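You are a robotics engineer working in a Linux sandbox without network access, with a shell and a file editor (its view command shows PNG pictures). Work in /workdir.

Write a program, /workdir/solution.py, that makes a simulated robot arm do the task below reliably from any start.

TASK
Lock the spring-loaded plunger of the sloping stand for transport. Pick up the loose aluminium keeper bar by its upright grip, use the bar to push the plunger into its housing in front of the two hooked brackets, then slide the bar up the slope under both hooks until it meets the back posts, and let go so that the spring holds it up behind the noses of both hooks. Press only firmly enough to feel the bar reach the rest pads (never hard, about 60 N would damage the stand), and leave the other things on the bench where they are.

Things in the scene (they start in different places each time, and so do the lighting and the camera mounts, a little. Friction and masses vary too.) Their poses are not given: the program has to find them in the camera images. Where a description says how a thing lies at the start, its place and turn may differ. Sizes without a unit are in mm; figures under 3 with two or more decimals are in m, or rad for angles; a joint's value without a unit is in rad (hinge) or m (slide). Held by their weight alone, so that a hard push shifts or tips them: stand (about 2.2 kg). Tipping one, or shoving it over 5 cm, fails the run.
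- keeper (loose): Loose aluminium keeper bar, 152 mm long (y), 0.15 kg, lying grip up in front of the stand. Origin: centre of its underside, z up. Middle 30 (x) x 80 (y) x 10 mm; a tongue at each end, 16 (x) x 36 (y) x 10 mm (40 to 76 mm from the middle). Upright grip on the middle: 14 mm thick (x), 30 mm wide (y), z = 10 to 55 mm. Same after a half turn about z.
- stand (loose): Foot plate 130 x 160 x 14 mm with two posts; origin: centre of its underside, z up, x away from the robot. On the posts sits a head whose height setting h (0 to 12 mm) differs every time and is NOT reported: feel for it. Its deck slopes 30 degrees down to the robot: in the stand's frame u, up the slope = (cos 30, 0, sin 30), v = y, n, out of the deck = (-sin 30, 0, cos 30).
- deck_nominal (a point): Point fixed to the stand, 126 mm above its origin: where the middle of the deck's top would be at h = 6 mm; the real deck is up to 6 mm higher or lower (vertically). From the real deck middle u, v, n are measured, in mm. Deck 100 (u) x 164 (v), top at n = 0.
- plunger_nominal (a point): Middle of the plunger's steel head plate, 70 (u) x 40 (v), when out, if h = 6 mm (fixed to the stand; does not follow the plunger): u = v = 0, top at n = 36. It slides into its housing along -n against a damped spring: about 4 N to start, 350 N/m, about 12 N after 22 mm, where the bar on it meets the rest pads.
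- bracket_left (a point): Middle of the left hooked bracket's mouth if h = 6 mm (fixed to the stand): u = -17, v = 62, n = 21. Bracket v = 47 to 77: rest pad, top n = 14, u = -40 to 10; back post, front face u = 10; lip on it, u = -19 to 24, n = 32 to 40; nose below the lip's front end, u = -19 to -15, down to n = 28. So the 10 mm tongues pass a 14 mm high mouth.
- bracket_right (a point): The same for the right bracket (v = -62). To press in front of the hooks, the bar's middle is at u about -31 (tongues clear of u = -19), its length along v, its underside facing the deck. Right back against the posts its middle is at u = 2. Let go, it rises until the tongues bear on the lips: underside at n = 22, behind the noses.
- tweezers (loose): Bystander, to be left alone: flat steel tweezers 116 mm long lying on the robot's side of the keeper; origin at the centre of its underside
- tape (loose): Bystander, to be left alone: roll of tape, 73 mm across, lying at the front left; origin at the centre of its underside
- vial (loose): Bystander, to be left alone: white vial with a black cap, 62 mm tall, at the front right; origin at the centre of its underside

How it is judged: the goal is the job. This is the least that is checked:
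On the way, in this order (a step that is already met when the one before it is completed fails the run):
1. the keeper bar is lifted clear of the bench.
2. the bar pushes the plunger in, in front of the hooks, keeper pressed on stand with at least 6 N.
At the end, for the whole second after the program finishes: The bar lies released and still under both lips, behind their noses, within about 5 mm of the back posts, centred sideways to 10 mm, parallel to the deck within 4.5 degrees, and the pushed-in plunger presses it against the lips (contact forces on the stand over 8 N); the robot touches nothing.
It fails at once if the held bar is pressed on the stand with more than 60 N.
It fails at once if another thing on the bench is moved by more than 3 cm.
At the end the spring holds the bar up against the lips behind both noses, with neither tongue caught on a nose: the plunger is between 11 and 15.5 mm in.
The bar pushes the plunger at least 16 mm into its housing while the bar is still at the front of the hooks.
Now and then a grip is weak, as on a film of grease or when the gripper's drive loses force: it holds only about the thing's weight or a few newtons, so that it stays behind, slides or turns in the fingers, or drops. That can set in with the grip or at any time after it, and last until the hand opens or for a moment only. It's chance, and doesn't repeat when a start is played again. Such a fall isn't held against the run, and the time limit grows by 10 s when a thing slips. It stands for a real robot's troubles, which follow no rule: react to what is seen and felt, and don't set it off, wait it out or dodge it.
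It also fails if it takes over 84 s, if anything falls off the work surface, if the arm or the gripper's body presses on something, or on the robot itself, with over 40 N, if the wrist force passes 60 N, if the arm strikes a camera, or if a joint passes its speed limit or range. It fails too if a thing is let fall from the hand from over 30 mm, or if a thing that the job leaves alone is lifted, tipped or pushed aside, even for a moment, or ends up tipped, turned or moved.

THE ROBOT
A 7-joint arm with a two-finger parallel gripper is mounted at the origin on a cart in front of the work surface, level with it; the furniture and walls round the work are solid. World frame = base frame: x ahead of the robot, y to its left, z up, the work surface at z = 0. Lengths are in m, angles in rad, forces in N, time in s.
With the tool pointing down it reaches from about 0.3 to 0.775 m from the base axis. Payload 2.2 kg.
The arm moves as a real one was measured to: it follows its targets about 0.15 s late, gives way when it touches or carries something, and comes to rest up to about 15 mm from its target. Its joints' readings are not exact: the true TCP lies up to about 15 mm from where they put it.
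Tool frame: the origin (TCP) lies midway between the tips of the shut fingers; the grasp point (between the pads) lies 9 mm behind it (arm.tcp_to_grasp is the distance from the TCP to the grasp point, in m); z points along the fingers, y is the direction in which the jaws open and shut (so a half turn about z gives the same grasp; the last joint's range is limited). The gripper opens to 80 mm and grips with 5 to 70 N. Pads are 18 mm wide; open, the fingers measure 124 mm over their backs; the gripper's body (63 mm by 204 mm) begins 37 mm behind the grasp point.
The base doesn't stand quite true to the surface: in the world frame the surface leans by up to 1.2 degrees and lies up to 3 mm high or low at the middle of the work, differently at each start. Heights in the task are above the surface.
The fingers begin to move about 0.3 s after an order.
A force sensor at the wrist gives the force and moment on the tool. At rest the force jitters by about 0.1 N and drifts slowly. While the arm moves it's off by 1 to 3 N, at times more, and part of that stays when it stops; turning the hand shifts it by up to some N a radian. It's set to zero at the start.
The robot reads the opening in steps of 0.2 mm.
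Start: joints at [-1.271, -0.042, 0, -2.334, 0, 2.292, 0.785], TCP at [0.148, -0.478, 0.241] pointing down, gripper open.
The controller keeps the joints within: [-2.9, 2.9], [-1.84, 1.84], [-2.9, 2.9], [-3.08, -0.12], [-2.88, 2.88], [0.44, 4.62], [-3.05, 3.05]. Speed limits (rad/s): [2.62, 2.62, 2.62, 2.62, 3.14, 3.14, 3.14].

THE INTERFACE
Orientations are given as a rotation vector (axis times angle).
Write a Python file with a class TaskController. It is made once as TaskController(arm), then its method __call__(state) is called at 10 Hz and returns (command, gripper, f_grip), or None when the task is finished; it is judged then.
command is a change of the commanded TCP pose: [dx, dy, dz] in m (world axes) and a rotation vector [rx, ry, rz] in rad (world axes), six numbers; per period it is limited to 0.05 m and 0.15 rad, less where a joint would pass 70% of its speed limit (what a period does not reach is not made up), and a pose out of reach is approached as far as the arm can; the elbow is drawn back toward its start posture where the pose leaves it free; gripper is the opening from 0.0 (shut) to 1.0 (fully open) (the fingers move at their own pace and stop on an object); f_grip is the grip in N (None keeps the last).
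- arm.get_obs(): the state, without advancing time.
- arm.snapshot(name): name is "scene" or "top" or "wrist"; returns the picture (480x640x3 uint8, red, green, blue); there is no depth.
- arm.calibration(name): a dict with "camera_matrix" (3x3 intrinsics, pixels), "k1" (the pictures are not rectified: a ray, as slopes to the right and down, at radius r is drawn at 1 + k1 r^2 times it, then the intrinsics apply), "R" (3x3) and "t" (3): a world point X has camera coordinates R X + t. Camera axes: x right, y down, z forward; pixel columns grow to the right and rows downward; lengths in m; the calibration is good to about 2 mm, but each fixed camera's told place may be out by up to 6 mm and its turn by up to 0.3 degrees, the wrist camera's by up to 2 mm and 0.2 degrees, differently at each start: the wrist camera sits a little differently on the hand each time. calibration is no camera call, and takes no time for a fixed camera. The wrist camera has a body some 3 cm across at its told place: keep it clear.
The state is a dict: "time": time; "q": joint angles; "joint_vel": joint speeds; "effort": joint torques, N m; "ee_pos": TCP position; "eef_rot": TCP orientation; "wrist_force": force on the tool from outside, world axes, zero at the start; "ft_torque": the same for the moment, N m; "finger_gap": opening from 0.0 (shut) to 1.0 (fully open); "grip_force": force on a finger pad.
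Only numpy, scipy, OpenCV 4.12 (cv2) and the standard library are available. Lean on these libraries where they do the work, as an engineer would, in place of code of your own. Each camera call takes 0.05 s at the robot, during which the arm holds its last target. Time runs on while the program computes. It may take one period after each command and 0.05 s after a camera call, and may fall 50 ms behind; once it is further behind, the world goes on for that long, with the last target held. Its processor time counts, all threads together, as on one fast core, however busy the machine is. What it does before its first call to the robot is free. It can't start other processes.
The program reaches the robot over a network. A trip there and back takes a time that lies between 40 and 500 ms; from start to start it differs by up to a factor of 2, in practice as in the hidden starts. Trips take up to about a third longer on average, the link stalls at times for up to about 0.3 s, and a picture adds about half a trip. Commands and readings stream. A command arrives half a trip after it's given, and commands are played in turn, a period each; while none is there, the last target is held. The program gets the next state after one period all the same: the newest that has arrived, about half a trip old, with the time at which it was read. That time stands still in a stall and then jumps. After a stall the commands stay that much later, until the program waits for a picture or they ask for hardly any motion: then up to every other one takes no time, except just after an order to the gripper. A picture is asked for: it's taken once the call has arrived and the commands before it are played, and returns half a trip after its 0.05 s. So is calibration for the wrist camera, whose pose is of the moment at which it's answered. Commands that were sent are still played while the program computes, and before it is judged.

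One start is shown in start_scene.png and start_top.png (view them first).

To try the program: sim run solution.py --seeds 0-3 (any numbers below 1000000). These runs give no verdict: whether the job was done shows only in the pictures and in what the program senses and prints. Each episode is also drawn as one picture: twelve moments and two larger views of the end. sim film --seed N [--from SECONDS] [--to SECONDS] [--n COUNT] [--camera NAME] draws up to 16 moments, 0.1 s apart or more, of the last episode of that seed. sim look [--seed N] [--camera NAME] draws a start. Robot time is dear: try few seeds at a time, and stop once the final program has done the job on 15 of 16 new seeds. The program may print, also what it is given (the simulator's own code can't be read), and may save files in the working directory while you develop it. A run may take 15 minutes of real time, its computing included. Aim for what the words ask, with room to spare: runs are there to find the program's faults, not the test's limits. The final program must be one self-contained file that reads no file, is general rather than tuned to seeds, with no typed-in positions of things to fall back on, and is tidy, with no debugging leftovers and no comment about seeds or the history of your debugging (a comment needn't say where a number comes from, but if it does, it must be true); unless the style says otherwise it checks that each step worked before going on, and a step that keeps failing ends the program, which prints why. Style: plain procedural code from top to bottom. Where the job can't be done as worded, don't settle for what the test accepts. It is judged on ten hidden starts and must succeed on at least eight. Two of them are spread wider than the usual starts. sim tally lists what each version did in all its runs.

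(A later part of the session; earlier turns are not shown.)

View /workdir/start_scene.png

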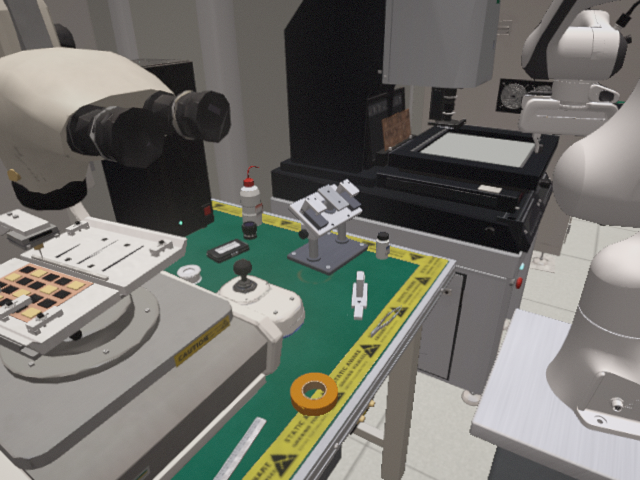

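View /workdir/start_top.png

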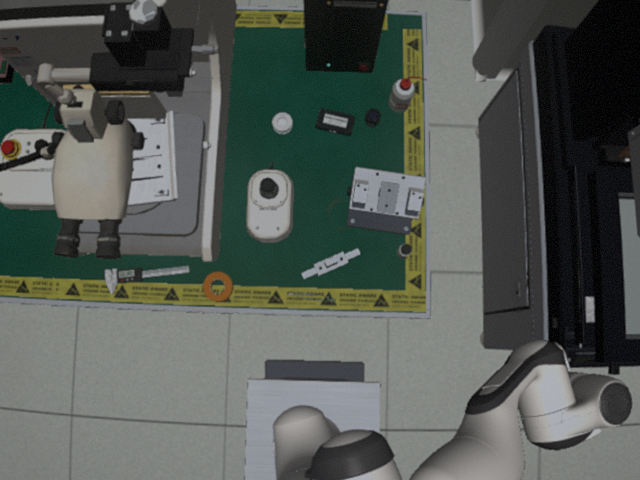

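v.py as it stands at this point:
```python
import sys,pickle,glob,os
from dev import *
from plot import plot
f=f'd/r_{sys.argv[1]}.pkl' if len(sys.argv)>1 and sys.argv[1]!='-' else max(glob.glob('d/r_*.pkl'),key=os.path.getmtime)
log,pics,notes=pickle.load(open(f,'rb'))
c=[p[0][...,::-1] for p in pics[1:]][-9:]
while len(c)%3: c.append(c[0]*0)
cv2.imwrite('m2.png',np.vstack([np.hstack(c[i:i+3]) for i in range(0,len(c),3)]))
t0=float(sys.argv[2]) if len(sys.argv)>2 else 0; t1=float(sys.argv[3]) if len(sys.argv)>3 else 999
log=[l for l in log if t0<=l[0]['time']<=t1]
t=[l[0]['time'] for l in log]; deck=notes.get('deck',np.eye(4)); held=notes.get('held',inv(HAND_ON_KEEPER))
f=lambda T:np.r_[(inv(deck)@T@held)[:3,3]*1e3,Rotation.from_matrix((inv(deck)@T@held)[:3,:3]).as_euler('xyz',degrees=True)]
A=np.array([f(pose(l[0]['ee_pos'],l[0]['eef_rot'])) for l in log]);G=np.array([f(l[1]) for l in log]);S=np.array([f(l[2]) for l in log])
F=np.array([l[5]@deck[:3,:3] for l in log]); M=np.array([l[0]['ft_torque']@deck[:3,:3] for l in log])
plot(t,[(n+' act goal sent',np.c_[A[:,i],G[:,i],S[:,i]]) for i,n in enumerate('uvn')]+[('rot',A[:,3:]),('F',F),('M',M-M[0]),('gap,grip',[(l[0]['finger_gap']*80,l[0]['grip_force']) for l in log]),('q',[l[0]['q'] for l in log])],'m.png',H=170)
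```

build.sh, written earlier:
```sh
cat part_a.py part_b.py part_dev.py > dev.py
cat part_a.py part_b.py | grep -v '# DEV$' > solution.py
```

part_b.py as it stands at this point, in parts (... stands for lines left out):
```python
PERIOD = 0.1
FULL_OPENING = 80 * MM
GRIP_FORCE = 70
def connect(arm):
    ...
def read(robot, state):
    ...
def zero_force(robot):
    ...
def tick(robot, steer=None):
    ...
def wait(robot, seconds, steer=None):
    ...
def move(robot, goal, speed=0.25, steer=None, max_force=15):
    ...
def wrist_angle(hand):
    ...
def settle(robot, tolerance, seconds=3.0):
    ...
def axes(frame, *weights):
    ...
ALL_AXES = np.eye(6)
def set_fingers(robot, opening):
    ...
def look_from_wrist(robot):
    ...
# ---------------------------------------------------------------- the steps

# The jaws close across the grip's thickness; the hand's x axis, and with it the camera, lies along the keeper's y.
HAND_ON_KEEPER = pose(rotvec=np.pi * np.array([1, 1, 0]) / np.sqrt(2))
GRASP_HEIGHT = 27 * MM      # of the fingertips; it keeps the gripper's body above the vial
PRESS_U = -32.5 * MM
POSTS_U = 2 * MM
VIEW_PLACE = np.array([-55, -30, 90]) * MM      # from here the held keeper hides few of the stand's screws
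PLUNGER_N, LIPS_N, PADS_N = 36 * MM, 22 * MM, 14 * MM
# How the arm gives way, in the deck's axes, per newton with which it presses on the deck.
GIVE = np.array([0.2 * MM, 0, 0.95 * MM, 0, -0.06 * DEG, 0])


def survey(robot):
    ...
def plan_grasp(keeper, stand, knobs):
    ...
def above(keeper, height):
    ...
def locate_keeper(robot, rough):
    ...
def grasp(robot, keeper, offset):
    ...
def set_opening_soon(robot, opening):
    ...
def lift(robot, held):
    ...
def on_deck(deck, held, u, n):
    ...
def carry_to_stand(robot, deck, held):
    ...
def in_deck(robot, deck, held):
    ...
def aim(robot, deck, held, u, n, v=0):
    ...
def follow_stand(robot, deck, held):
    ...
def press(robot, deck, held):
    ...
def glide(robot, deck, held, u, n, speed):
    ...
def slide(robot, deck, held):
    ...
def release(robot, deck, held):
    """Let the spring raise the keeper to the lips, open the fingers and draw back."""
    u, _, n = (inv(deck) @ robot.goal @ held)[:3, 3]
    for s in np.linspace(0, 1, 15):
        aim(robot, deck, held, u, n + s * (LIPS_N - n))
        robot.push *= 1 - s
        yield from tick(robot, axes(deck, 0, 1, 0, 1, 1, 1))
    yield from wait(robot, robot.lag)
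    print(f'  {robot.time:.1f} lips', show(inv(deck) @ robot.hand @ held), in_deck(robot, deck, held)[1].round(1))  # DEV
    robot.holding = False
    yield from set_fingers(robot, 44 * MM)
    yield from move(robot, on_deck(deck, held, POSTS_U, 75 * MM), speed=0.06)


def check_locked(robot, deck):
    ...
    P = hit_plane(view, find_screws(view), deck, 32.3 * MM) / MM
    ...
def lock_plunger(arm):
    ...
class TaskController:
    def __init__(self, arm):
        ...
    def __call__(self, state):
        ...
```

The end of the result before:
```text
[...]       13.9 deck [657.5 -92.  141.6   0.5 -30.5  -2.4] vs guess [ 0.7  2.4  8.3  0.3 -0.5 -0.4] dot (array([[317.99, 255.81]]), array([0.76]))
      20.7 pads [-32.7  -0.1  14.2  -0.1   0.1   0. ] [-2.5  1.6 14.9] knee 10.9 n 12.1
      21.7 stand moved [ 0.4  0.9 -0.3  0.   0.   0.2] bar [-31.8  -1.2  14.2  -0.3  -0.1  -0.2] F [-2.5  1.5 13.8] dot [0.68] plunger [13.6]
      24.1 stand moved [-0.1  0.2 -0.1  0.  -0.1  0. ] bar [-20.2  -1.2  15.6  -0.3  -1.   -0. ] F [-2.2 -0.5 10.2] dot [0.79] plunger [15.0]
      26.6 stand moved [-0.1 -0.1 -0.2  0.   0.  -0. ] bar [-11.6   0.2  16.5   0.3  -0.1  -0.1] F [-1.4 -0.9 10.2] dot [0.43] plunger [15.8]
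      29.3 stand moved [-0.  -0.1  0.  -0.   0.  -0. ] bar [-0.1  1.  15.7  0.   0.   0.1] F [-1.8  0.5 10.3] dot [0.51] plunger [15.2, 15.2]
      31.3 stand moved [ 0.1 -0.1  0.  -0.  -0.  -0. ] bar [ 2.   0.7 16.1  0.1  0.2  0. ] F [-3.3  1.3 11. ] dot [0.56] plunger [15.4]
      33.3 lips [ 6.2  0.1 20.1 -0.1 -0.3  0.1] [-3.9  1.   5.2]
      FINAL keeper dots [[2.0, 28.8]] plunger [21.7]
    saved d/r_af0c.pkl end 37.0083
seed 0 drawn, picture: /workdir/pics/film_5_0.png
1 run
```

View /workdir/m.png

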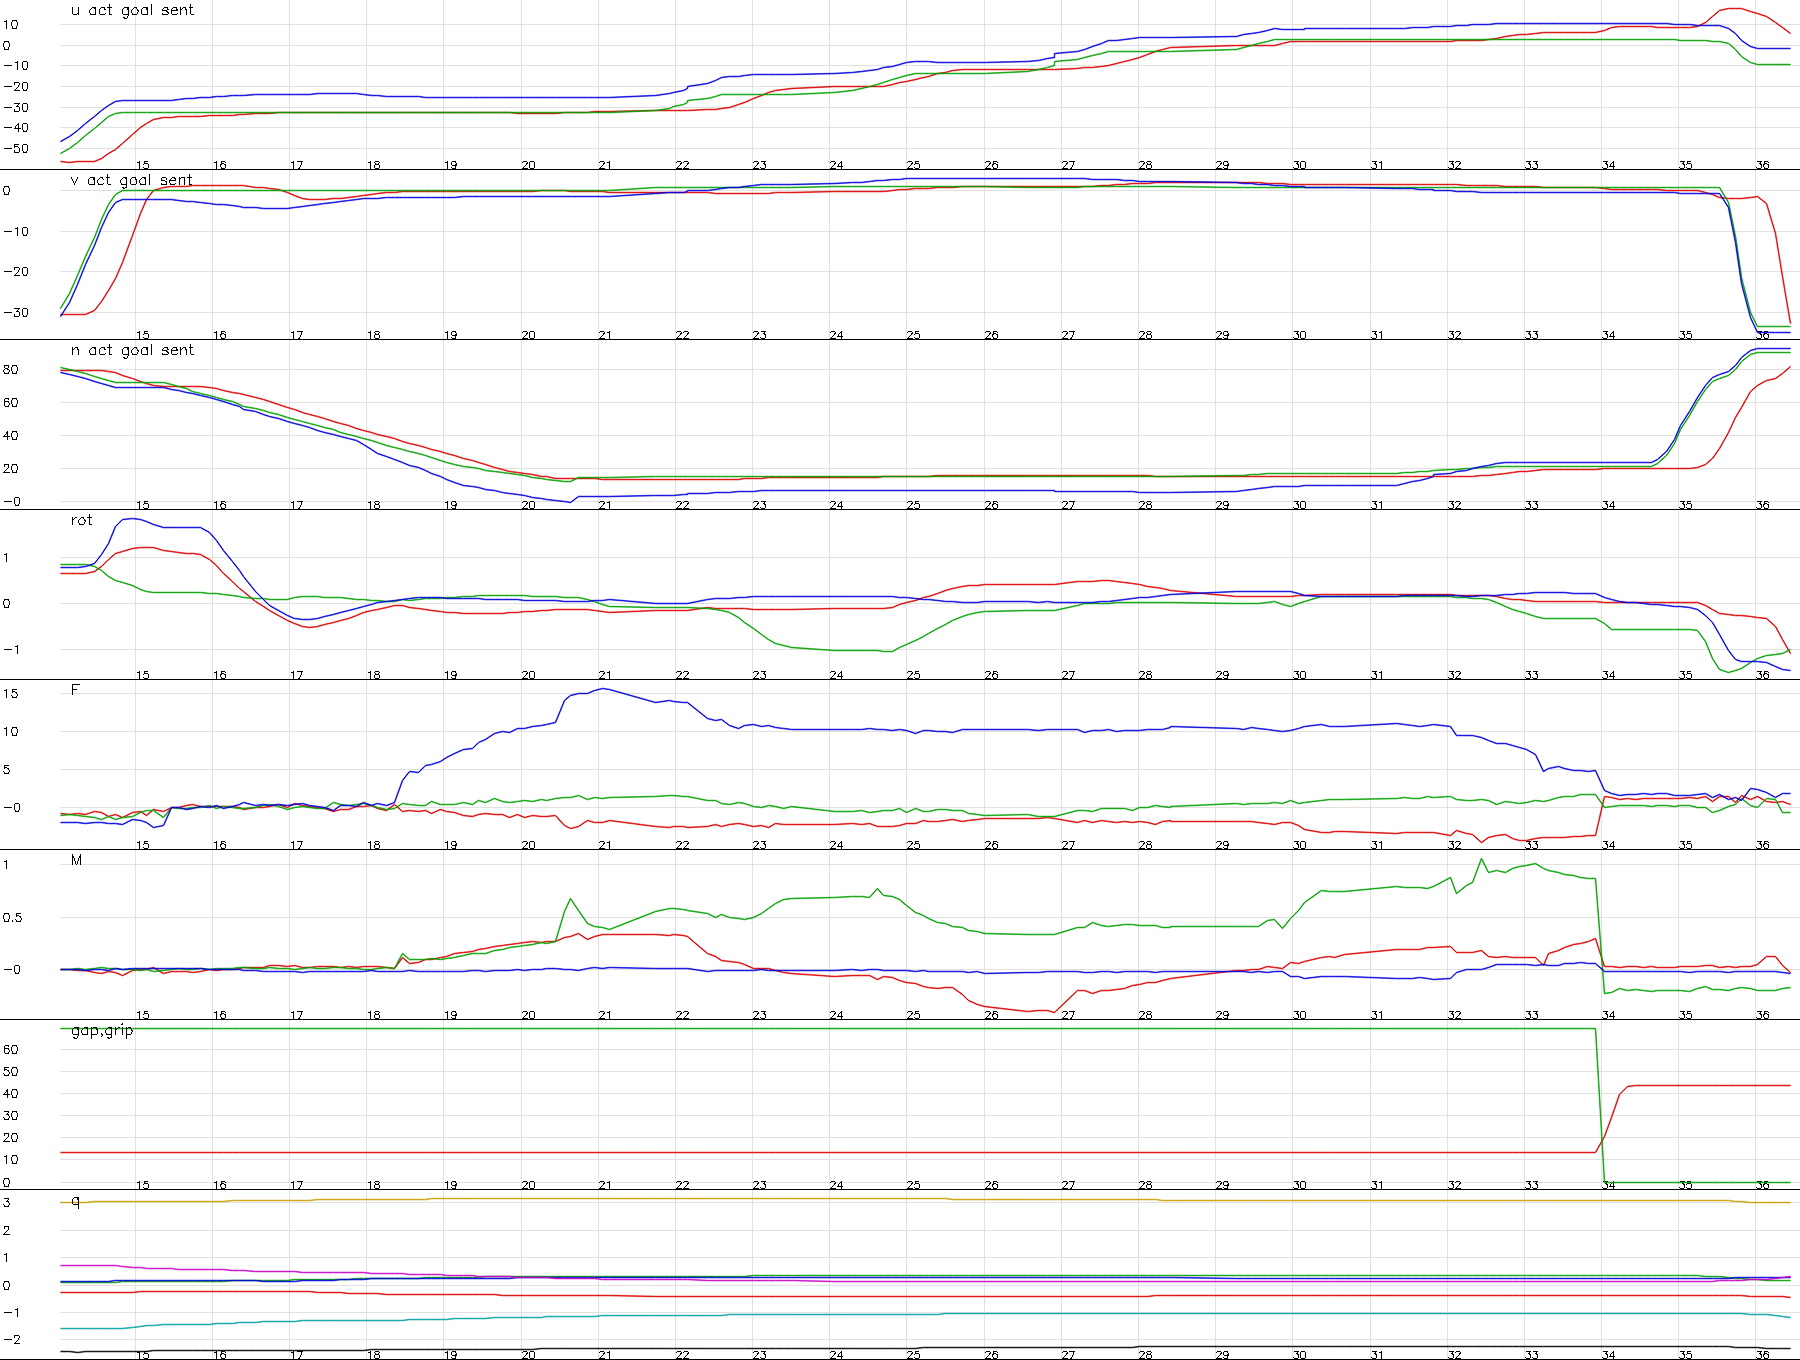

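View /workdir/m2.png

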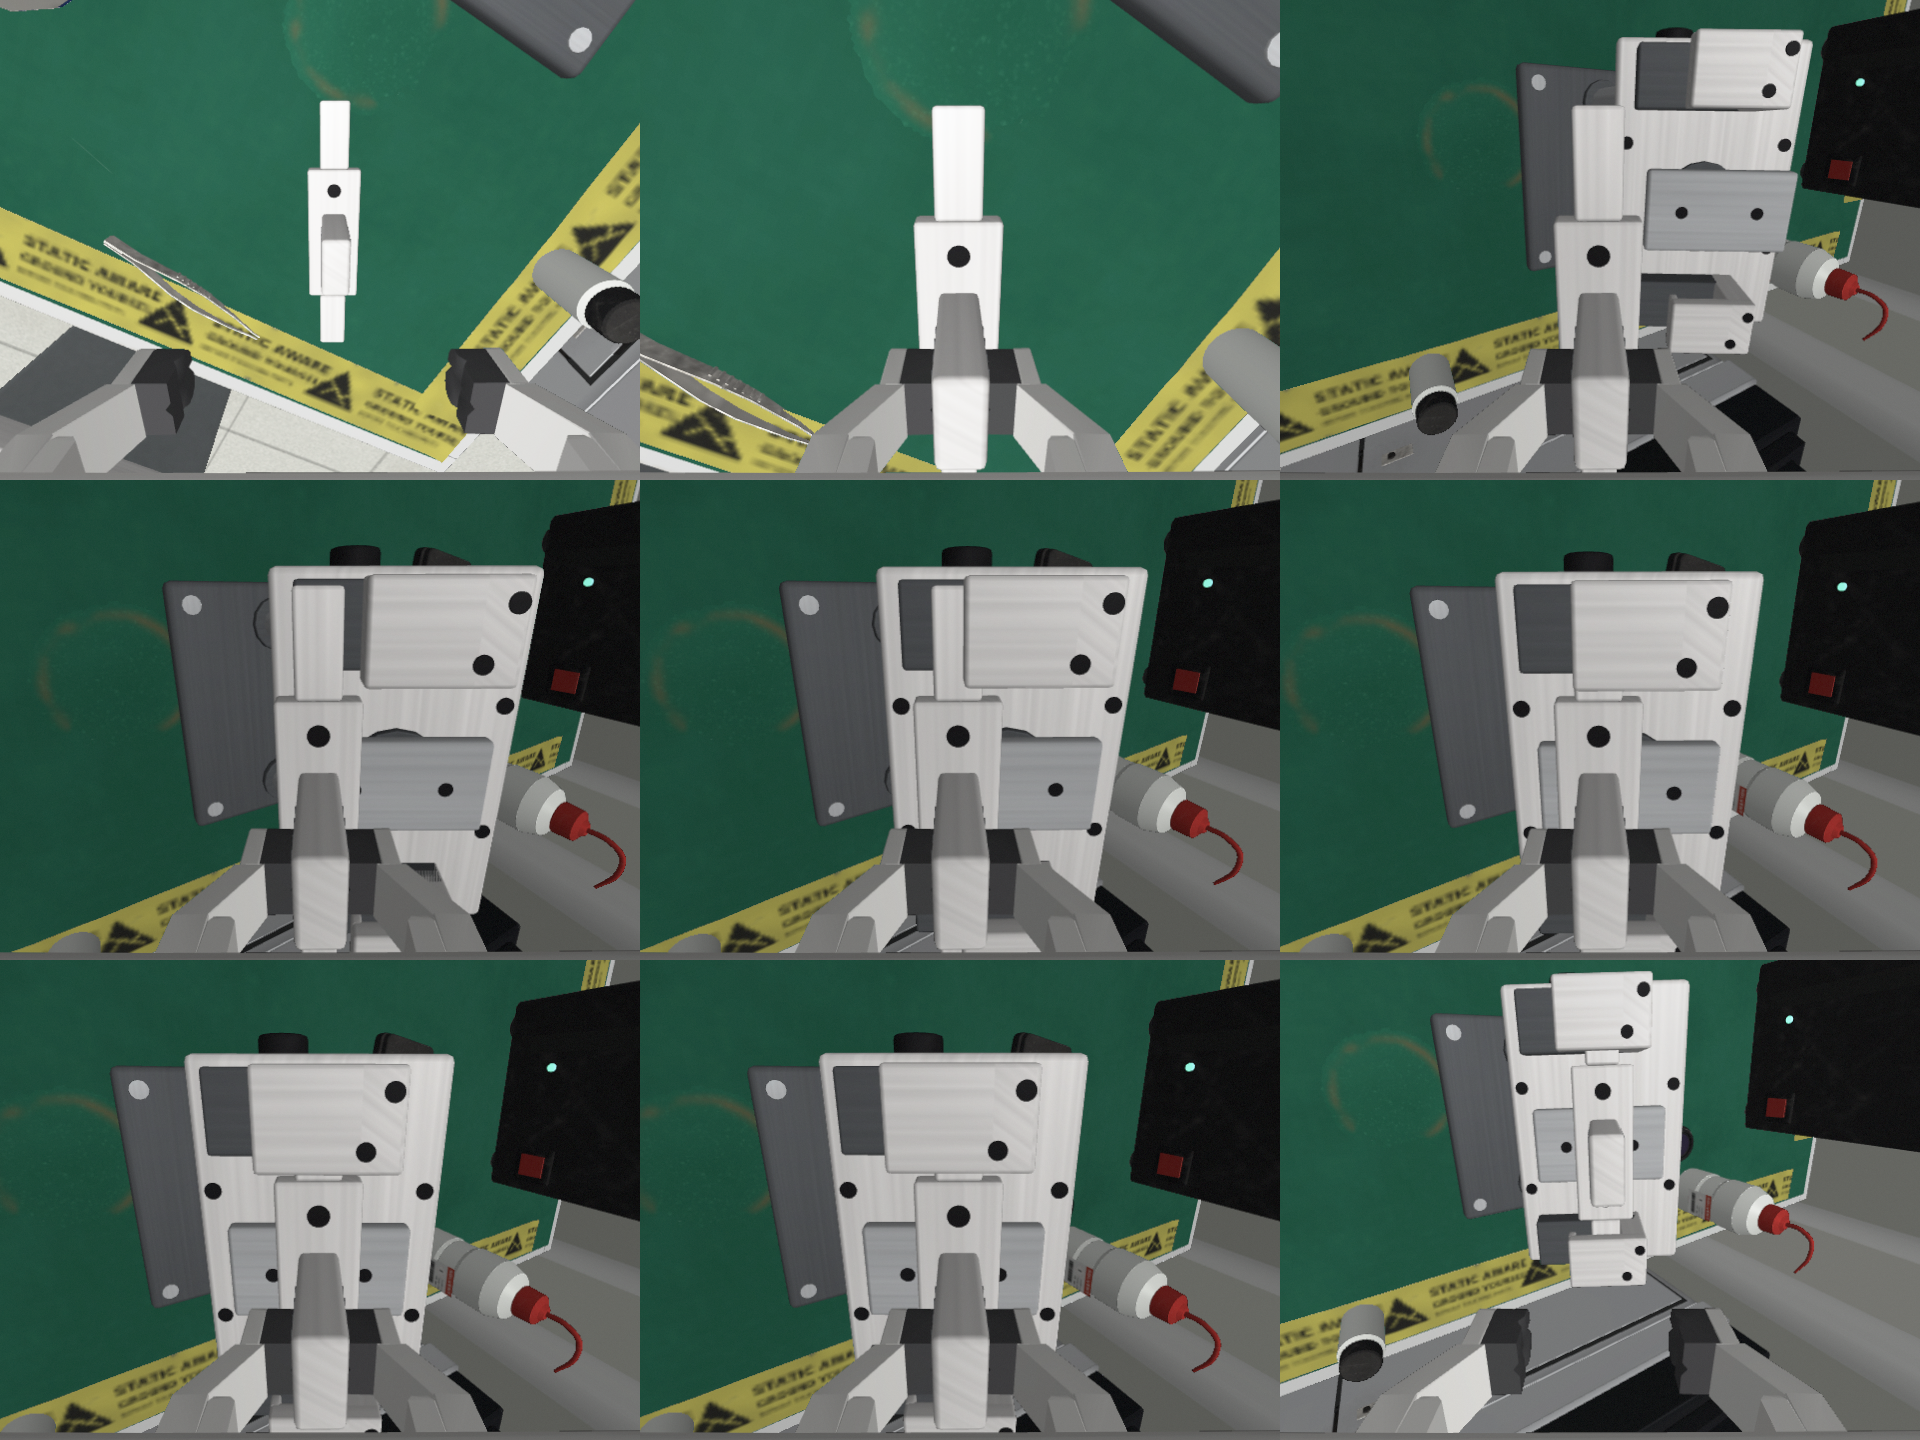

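```bash
cd /workdir; python3 - <<'E'
s=open('part_b.py').read()
s=s.replace("""    for s in np.linspace(0, 1, 15):
        aim(robot, deck, held, u, n + s * (LIPS_N - n))
        robot.push *= 1 - s
        yield from tick(robot, axes(deck, 0, 1, 0, 1, 1, 1))
""","""    bias = robot.bias
    for s in np.linspace(0, 1, 15):
        aim(robot, deck, held, POSTS_U, n + s * (LIPS_N + 3 * MM - n))
        robot.push *= 1 - s
        robot.bias = bias - s * axes(deck, 1, 0, 1, 0, 0, 0) @ bias
        yield from tick(robot)
""")
s=s.replace("set_fingers(robot, 44 * MM)","set_fingers(robot, 70 * MM)")
s=s.replace("[-55, -30, 90]","[-60, -30, 90]")
open('part_b.py','w').write(s)
E
sh build.sh; sim run dev.py --seeds 1-4; sim run dev.py --seeds 14,16,11,13
```

```text
seed 1: ran (40.32 s, 0.63 s of it while the program computed)
  peaks (forces smoothed over 0.04 s; joint_speed as a share of its limit): {'wrist_N': 17.47, 'joint_speed': 0.7}
  printed:
    lag 0.44999999999999996
       score stand 0.75
       score keeper 0.94
      grasp clearance 10 shift 0.0 twist 0 yaw -4
       score keeper 0.91
      4.6 keeper [524.7 -13.1   5.2  -0.1  -0.4 -94.1] share 0.97 vs top [11.5 10.3  5.2 -0.1 -0.4 -0.6]
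      8.5 settled [-1.4  0.1 -0.9 -0.   0.2  0.1]
      11.4 held [-0.   0.6 25.1 -0.1  0.   0. ] change [-0.9 -0.7  0.9 -1.7  0.   0. ] share 0.88 dot (array([[313.24, 266.65]]), array([0.13]))
      15.7 deck [ 610.3 -168.1  128.    -0.4  -29.4    0.9] vs guess [-3.1  4.1 -2.  -0.9  0.6 -0.9] dot (array([[312.82, 266.38]]), array([0.57]))
      23.1 pads [-29.1  -2.9  13.   -0.4  -0.2   0.6] [ 0.1  1.5 18. ] knee 15.6 n 10.1
      24.0 stand moved [ 4.6  0.2  0.1 -0.1 -0.   1.8] bar [-32.1  -2.5  14.7  -1.   -0.1  -2. ] F [ 1.3  0.4 14. ] dot [0.36] plunger [13.8]
      26.4 stand moved [ 1.   0.1 -0.2  0.  -0.   0.2] bar [-24.7   0.5  16.   -0.7  -0.1   0.1] F [-1.8 -0.6 10.5] dot [0.48] plunger [14.9]
      28.8 stand moved [-0.2 -0.  -0.1 -0.  -0.  -0.1] bar [-9.6  1.5 16.8  0.4 -0.1 -0.1] F [-2.  -0.1 11.7] dot [0.46] plunger [15.3]
      31.2 stand moved [ 1.7 -0.  -0.   0.  -0.   0.6] bar [-3.1 -0.6 16.3 -0.2  0.1 -0.5] F [-2.   0.5 10.7] dot [0.47] plunger [15.0]
      33.1 stand moved [ 1.6  0.2 -0.1 -0.  -0.   0.2] bar [ 2.2 -0.8 18.7 -0.   0.  -0. ] F [-2.7 -0.9  9.6] dot [0.63] plunger [17.3]
      35.0 lips [ 2.6 -0.8 20.9  0.3 -0.2 -0.4] [-0.8 -0.2  3.5]
      FINAL keeper dots [[1.4, 27.1]] plunger [21.8]
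    saved d/r_e04f.pkl end 38.8417
seed 2: ran (40.7 s, 0.84 s of it while the program computed)
  peaks (forces smoothed over 0.04 s; joint_speed as a share of its limit): {'wrist_N': 22.46, 'joint_speed': 0.63}
  printed:
    lag 0.44999999999999996
       score stand 0.93
       score keeper 0.95
      grasp clearance 27 shift 0.0 twist 0 yaw 2
       score keeper 0.89
      4.7 keeper [520.8   6.6   5.1   1.7  -0.1 -88.5] share 0.96 vs top [ 7.5  0.5  5.1  1.7 -0.1 -0.5]
      7.1 settled [ 1.4 -0.3  1.3  0.2 -0.6 -0. ]
      10.0 held [ 0.   0.  28.1  0.6  0.   0. ] change [ 0.3 -0.2 -0.4 -1.2  0.1 -0.1] share 0.91 dot (array([[317.3 , 259.31]]), array([0.47]))
      14.4 deck [ 671.8 -124.   137.5    0.6  -30.8    1.1] vs guess [-0.1  3.6  7.4  0.2 -0.8 -0.8] dot (array([[317.61, 259.45]]), array([0.59]))
      21.3 pads [-28.1  -0.4  15.4  -0.3  -0.3  -0.2] [ 2.9  1.3 22.2] knee 19.6 n 11.6
      22.3 stand moved [ 8.2 -0.8 -0.8  0.1 -0.  -2.9] bar [-33.9  -2.9  18.2   1.1  -0.4   2.6] F [ 2.6  0.9 20.7] dot [1.29] plunger [13.8]
      25.1 stand moved [11.9  0.5  0.4  0.  -0.1 -4.6] bar [-35.2  -2.6  18.3   1.7  -0.3   4.4] F [-0.9 -1.7 11.4] dot [0.64] plunger [13.9]
      28.5 stand moved [ 4.6  0.8  0.   0.  -0.1 -2. ] bar [-14.7  -1.8  19.2   0.7   0.2   2. ] F [-1.   0.6 11.6] dot [0.92] plunger [14.4]
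      31.4 stand moved [-0.1  0.3 -0.3  0.  -0.  -0.1] bar [ 0.9  0.3 19.1 -0.1 -0.1  0.1] F [-2.9 -1.5 20.5] dot [1.56] plunger [14.4]
      33.2 stand moved [ 0.1 -0.   0.   0.   0.  -0. ] bar [ 1.9  0.4 19.  -0.   0.3 -0.1] F [-5.1 -1.9 21.7] dot [1.56] plunger [14.3]
      35.2 lips [ 2.   1.1 23.  -0.1  0.1  0. ] [-2.3  0.3  7.8]
      FINAL keeper dots [[1.5, 27.5]] plunger [21.8]
    saved d/r_1d42.pkl end 39.1833
seed 3: ran (36.27 s, 0.82 s of it while the program computed)
  peaks (forces smoothed over 0.04 s; joint_speed as a share of its limit): {'wrist_N': 18.3, 'joint_speed': 0.67}
  printed:
    lag 0.42
       score stand 0.92
       score keeper 0.94
      grasp clearance 45 shift 0.0 twist 0 yaw -21
       score keeper 0.85
      4.0 keeper [ 423.9  -89.     1.8    2.8    0.2 -111.5] share 0.95 vs top [-2.2  5.9  1.8  2.8  0.2 -1. ]
      6.3 settled [-0.4  0.5  1.4  0.1 -0.3 -0.4]
      9.1 held [ 0.   0.8 28.2  0.3  0.   0. ] change [ 0.2 -0.8 -1.  -1.6  0.   0.2] share 0.9 dot (array([[316.61, 261.44]]), array([0.47]))
      13.4 deck [607.8 -74.  132.7   0.5 -31.6  -3.7] vs guess [ 1.5  3.4  4.8 -0.4 -1.6 -1.5] dot (array([[316.1 , 261.17]]), array([0.8]))
      19.8 pads [-30.3  -1.7  14.1  -0.3   0.1   0.9] [-1.6  0.8 14. ] knee 10.9 n 15.0
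      20.6 stand moved [ 1.1  0.2 -0.2 -0.1 -0.1  0.1] bar [-30.3  -1.7  14.1  -0.5   0.1   0.3] F [-1.   0.4 18.1] dot [0.65] plunger [13.6]
      22.7 stand moved [ 2.8  0.4 -0.3  0.  -0.   0.1] bar [-24.6  -1.   14.2  -0.2  -0.3  -0.4] F [-2.2 -0.7 13.8] dot [0.46] plunger [13.8]
      25.1 stand moved [-0.1  0.1 -0.1 -0.  -0.  -0. ] bar [-11.7  -0.7  16.6   0.1  -0.1   0. ] F [-1.6 -0.6  9.8] dot [0.51] plunger [16.0]
      27.4 stand moved [-0.2 -0.  -0.1  0.  -0.   0. ] bar [-0.9  0.7 16.4  0.   0.1  0. ] F [-1.8 -0.6  9.8] dot [0.52] plunger [15.7]
      29.2 stand moved [ 0.  -0.1  0.  -0.  -0.   0. ] bar [ 2.1  0.9 17.1  0.1  0.3  0. ] F [-2.9 -0.3  8.7] dot [0.57] plunger [16.4]
      31.1 lips [ 2.   1.  22.1  0.2  0.1 -0.1] [-0.6  0.5  3.4]
      FINAL keeper dots [[2.0, 28.9]] plunger [21.8]
    saved d/r_2451.pkl end 34.8
seed 4: ran (14.7 s, 0.57 s of it while the program computed)
  peaks (forces smoothed over 0.04 s; joint_speed as a share of its limit): {'wrist_N': 2.81, 'joint_speed': 0.28}
  printed:
    lag 0.48995999999999995
       score stand 0.93
       score keeper 0.96
      grasp clearance 10 shift -0.021 twist 12 yaw 129
       score keeper 0.92
      6.3 keeper [502.5 -63.8   8.7   0.5  -0.2  40.1] share 0.96 vs top [  2.8 -12.2   8.7   0.5  -0.2   0.6]
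      10.0 settled [ 1.3 -0.6  0.1 -0.1  0.2  0.5]
      13.2 held [ 0.  -0.3 27.  -0.1  0.   0. ] change [-0.1 -2.8 -1.4 -1.6  0.1 -2.3] share 0.89 dot (array([[319.2 , 265.15]]), array([0.38]))
    Stopped: the keeper slid in the fingers as it was lifted.
    saved d/r_9bde.pkl end 13.2083
seed 1 drawn, picture: /workdir/pics/film_9_1.png
seed 2 drawn, picture: /workdir/pics/film_9_2.png
seed 3 drawn, picture: /workdir/pics/film_9_3.png
seed 4 drawn, picture: /workdir/pics/film_9_4.png
4 run
seed 14: ran (38.6 s, 0.76 s of it while the program computed)
  peaks (forces smoothed over 0.04 s; joint_speed as a share of its limit): {'wrist_N': 14.22, 'joint_speed': 0.7}
  printed:
    lag 0.42
       score stand 0.82
       score keeper 0.95
      grasp clearance 10 shift 0.0 twist 0 yaw -4
       score keeper 0.9
      4.5 keeper [566.8 -15.4   6.5   1.5  -0.9 -94.7] share 0.97 vs top [12.   8.8  6.5  1.5 -0.9 -1.2]
      8.5 settled [-1.4  0.2 -0.8 -0.1  0.1  0. ]
      11.2 held [ 0.   0.4 25.4 -0.2  0.   0. ] change [ 0.8 -0.9 -0.1 -0.3  0.2 -0.1] share 0.89 dot (array([[318.71, 266.88]]), array([0.01]))
      15.5 deck [ 664.6 -159.4  137.4   -1.1  -30.5   10.4] vs guess [-2.1  4.3  6.8 -1.9 -0.5 -1.4] dot (array([[318.19, 266.53]]), array([0.63]))
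      22.5 pads [-32.1  -0.9  13.4  -0.1   0.1  -0. ] [-0.8  2.1 15.2] knee 10.6 n 11.6
      23.3 stand moved [ 1.8  0.9  0.5  0.  -0.1  0.3] bar [-32.7  -2.6  13.5  -0.1   0.1  -0.3] F [-1.3  1.8 13.6] dot [0.52] plunger [13.7]
      25.5 stand moved [ 0.   0.4  0.2  0.  -0.1 -0. ] bar [-22.6   0.1  15.2  -0.3  -0.1   0.1] F [-2.2 -0.   9.6] dot [0.6] plunger [15.4]
      27.6 stand moved [-0.1  0.1 -0.4  0.  -0.  -0.1] bar [-10.9  -0.4  17.3  -0.4  -0.5   0. ] F [-1.6 -0.6  9.1] dot [0.85] plunger [17.4]
      29.9 stand moved [-0.2  0.  -0.1  0.  -0.   0. ] bar [-1.5 -0.2 15.9  0.1 -0.  -0.1] F [-1.8 -0.1 10. ] dot [0.59] plunger [16.0]
      31.6 stand moved [ 1.  -0.   0.  -0.  -0.   0.1] bar [ 2.2 -0.2 16.7  0.   0.1 -0. ] F [-2.6 -0.1  9.2] dot [0.63] plunger [16.8]
      33.5 lips [ 3.  -1.2 21.3 -0.1 -0.1 -0.2] [ 0.4 -0.5  0.3]
      FINAL keeper dots [[1.8, 27.4]] plunger [21.8]
    saved d/r_81d5.pkl end 37.15
seed 16: ran (42.4 s, 0.97 s of it while the program computed)
  peaks (forces smoothed over 0.04 s; joint_speed as a share of its limit): {'wrist_N': 15.98, 'joint_speed': 0.52}
  printed:
    lag 0.48995999999999995
       score stand 0.78
       score keeper 0.93
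      grasp clearance 27 shift 0.0 twist 0 yaw 28
       score keeper 0.92
      4.7 keeper [527.1 -56.8   9.9   0.3   0.1 -62.4] share 0.97 vs top [ 4.3  6.8  9.9  0.3  0.1 -0.4]
      8.8 settled [-1.5 -1.  -0.8 -0.1  0.2 -0. ]
      12.1 held [ 0.   0.5 24.9 -0.   0.   0. ] change [ 0.4  1.5  0.2 -1.2  0.   0. ] share 0.87 dot (array([[316.85, 260.29]]), array([0.28]))
      16.6 deck [ 682.8 -169.8  134.5   -1.1  -30.1    8.4] vs guess [-0.4  3.3 -1.3 -0.8 -0.1  0.4] dot (array([[316.58, 259.97]]), array([0.69]))
      24.2 pads [-31.   -1.8  13.4  -0.4  -0.1   0.1] [ 0.6  0.9 16. ] knee 13.6 n 9.6
      25.2 stand moved [ 2.7  1.  -0.  -0.  -0.1  0.9] bar [-32.4  -2.8  14.5  -0.6  -0.2  -0.8] F [-0.5  1.3 13.9] dot [0.66] plunger [14.0]
      27.8 stand moved [ 0.4  0.2  0.  -0.  -0.   0.2] bar [-23.1  -0.7  16.4  -0.5  -0.5  -0. ] F [-1.7 -0.8 10. ] dot [0.83] plunger [15.7]
      30.3 stand moved [-0.1 -0.  -0.2 -0.  -0.  -0.1] bar [-11.1   1.3  15.9   0.4  -0.1  -0.1] F [-2.  -0.2 11. ] dot [0.75] plunger [14.9]
      32.8 stand moved [ 0.   0.1  0.   0.  -0.  -0. ] bar [-1.8  0.2 15.9  0.   0.1  0.1] F [-1.9  0.  10.4] dot [0.76] plunger [15.0]
      34.9 stand moved [ 1.9  0.  -0.  -0.  -0.   0.2] bar [ 2.2 -0.3 18.2 -0.1 -0.  -0. ] F [-2.2 -0.   9.8] dot [0.94] plunger [17.4]
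      36.9 lips [ 3.6 -1.7 21.2 -0.2 -0.1  0. ] [-0.6  1.5  5. ]
      FINAL keeper dots [[1.5, 26.6]] plunger [21.9]
    saved d/r_4991.pkl end 40.8833
seed 11: ran (42.03 s, 0.82 s of it while the program computed)
  peaks (forces smoothed over 0.04 s; joint_speed as a share of its limit): {'wrist_N': 14.92, 'joint_speed': 0.36}
  printed:
    lag 0.48995999999999995
       score stand 0.92
       score keeper 0.93
      grasp clearance 12 shift 0.0 twist 0 yaw 105
       score keeper 0.87
      5.8 keeper [ 421.  -170.3    2.9   -0.7   -1.2   15.6] share 0.99 vs top [12.8 -7.7  2.9 -0.7 -1.2  0.6]
      9.8 settled [ 1.4 -1.  -0.9 -0.2  0.1  0.5]
      12.7 held [-0.   0.1 25.4  0.2  0.   0. ] change [ 0.8  2.1 -1.3 -0.5  0.1  0.1] share 0.87 dot (array([[318.14, 255.56]]), array([0.37]))
      17.1 deck [573.3 -85.3 136.5  -0.7 -31.    6.7] vs guess [ 3.1  1.5  7.  -1.4 -1.  -1.1] dot (array([[318.01, 255.66]]), array([0.33]))
      24.2 pads [-32.5  -0.7  13.7  -0.2  -0.   -0.1] [-1.3  0.5 13.6] knee 10.6 n 12.1
      25.2 stand moved [ 0.2  0.7  0.1 -0.  -0.   0.1] bar [-32.6  -1.3  13.7  -0.2  -0.1  -0.2] F [-1.4  0.5 14.3] dot [0.55] plunger [13.6]
      27.6 stand moved [-0.   0.3  0.   0.2 -0.   0. ] bar [-22.3  -1.2  13.7  -0.2   0.3   0.5] F [-2.8  0.1 12. ] dot [0.47] plunger [13.8]
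      30.1 stand moved [ 0.3 -0.  -0.1 -0.1 -0.  -0.1] bar [-11.8   0.2  15.2   0.2   0.   -0.1] F [-2.3 -0.1  9.9] dot [0.3] plunger [15.1]
      32.6 stand moved [ 0.1  0.   0.  -0.  -0.  -0. ] bar [-0.9  0.4 16.7  0.1  0.   0. ] F [-2.1  0.1  9.3] dot [0.38] plunger [16.5]
      34.6 stand moved [ 2.4 -0.2 -0.  -0.  -0.   0. ] bar [ 2.1  0.2 18.7  0.1  0.1 -0.1] F [-4.1  0.5  8.1] dot [0.47] plunger [18.5]
      36.6 lips [ 1.5  0.1 21.6  0.1 -0.3 -0.9] [ 2.6 -1.4 -2.4]
      FINAL keeper dots [[1.3, 28.3]] plunger [23.6, 21.8]
    saved d/r_e900.pkl end 40.4833
seed 13: ran (40.06 s, 0.7 s of it while the program computed)
  peaks (forces smoothed over 0.04 s; joint_speed as a share of its limit): {'wrist_N': 15.83, 'joint_speed': 0.35}
  printed:
    lag 0.45996
       score stand 0.94
       score keeper 0.94
      grasp clearance 12 shift -0.014 twist 0 yaw 75
       score keeper 0.92
      5.0 keeper [514.5 -65.8   6.9   0.4   0.1 -15.1] share 0.97 vs top [ 0.4 -8.1  6.9  0.4  0.1 -0.1]
      7.5 settled [ 0.2  3.   1.4  0.4 -0.2  0.2]
      10.7 held [ 0.  -0.  28.4  0.2  0.   0. ] change [ 1.1  2.5 -1.  -1.   0.  -0.1] share 0.89 dot (array([[319.6, 250.9]]), array([0.35]))
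      15.2 deck [662.6 -46.3 138.1   0.3 -29.9  11.7] vs guess [ 0.6  4.7  5.6  0.1  0.1 -0.3] dot (array([[319.41, 250.77]]), array([0.49]))
      22.3 pads [-32.3  -1.3  13.9  -0.2   0.1   1.2] [-1.6  1.9 13.8] knee 10.7 n 11.6
      23.5 stand moved [ 1.3  0.8 -0.3 -0.  -0.   0.3] bar [-30.5  -3.3  14.   -0.3  -0.   -0.7] F [-1.9  1.5 13.9] dot [0.29] plunger [13.7]
      25.8 stand moved [-0.2  0.4  0.6  0.1 -0.1  0.1] bar [-23.    0.3  15.   -0.4  -0.1   0.1] F [-2.  -0.4 10.1] dot [0.29] plunger [15.0]
      28.2 stand moved [ 0.2 -0.2 -0.8 -0.1 -0.  -0.1] bar [-10.9  -0.2  16.6  -0.2  -0.5  -0. ] F [-1.9  0.3 10.1] dot [0.48] plunger [16.2]
      30.7 stand moved [-0.1 -0.  -0.1 -0.   0.  -0.1] bar [-2.   0.1 16.   0.3  0.1 -0. ] F [-2.4  0.1  9.9] dot [0.28] plunger [15.4]
      32.7 stand moved [ 0.3  0.   0.2 -0.  -0.   0. ] bar [ 2.1 -0.3 16.   0.   0.1 -0. ] F [-3.3 -0.1  9.4] dot [0.35] plunger [15.5]
      34.7 lips [ 3.3 -0.6 21.4 -0.1 -0.2 -0.1] [ 0.3 -0.1 -0.9]
      FINAL keeper dots [[1.9, 27.8]] plunger [21.8]
    saved d/r_5c51.pkl end 38.5583
seed 11 drawn, picture: /workdir/pics/film_13_11.png
seed 13 drawn, picture: /workdir/pics/film_13_13.png
seed 14 drawn, picture: /workdir/pics/film_13_14.png
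seed 16 drawn, picture: /workdir/pics/film_13_16.png
4 run
```

```bash
cd /workdir; python3 v.py 1d42 9
```

View /workdir/m.png

View /workdir/m2.png

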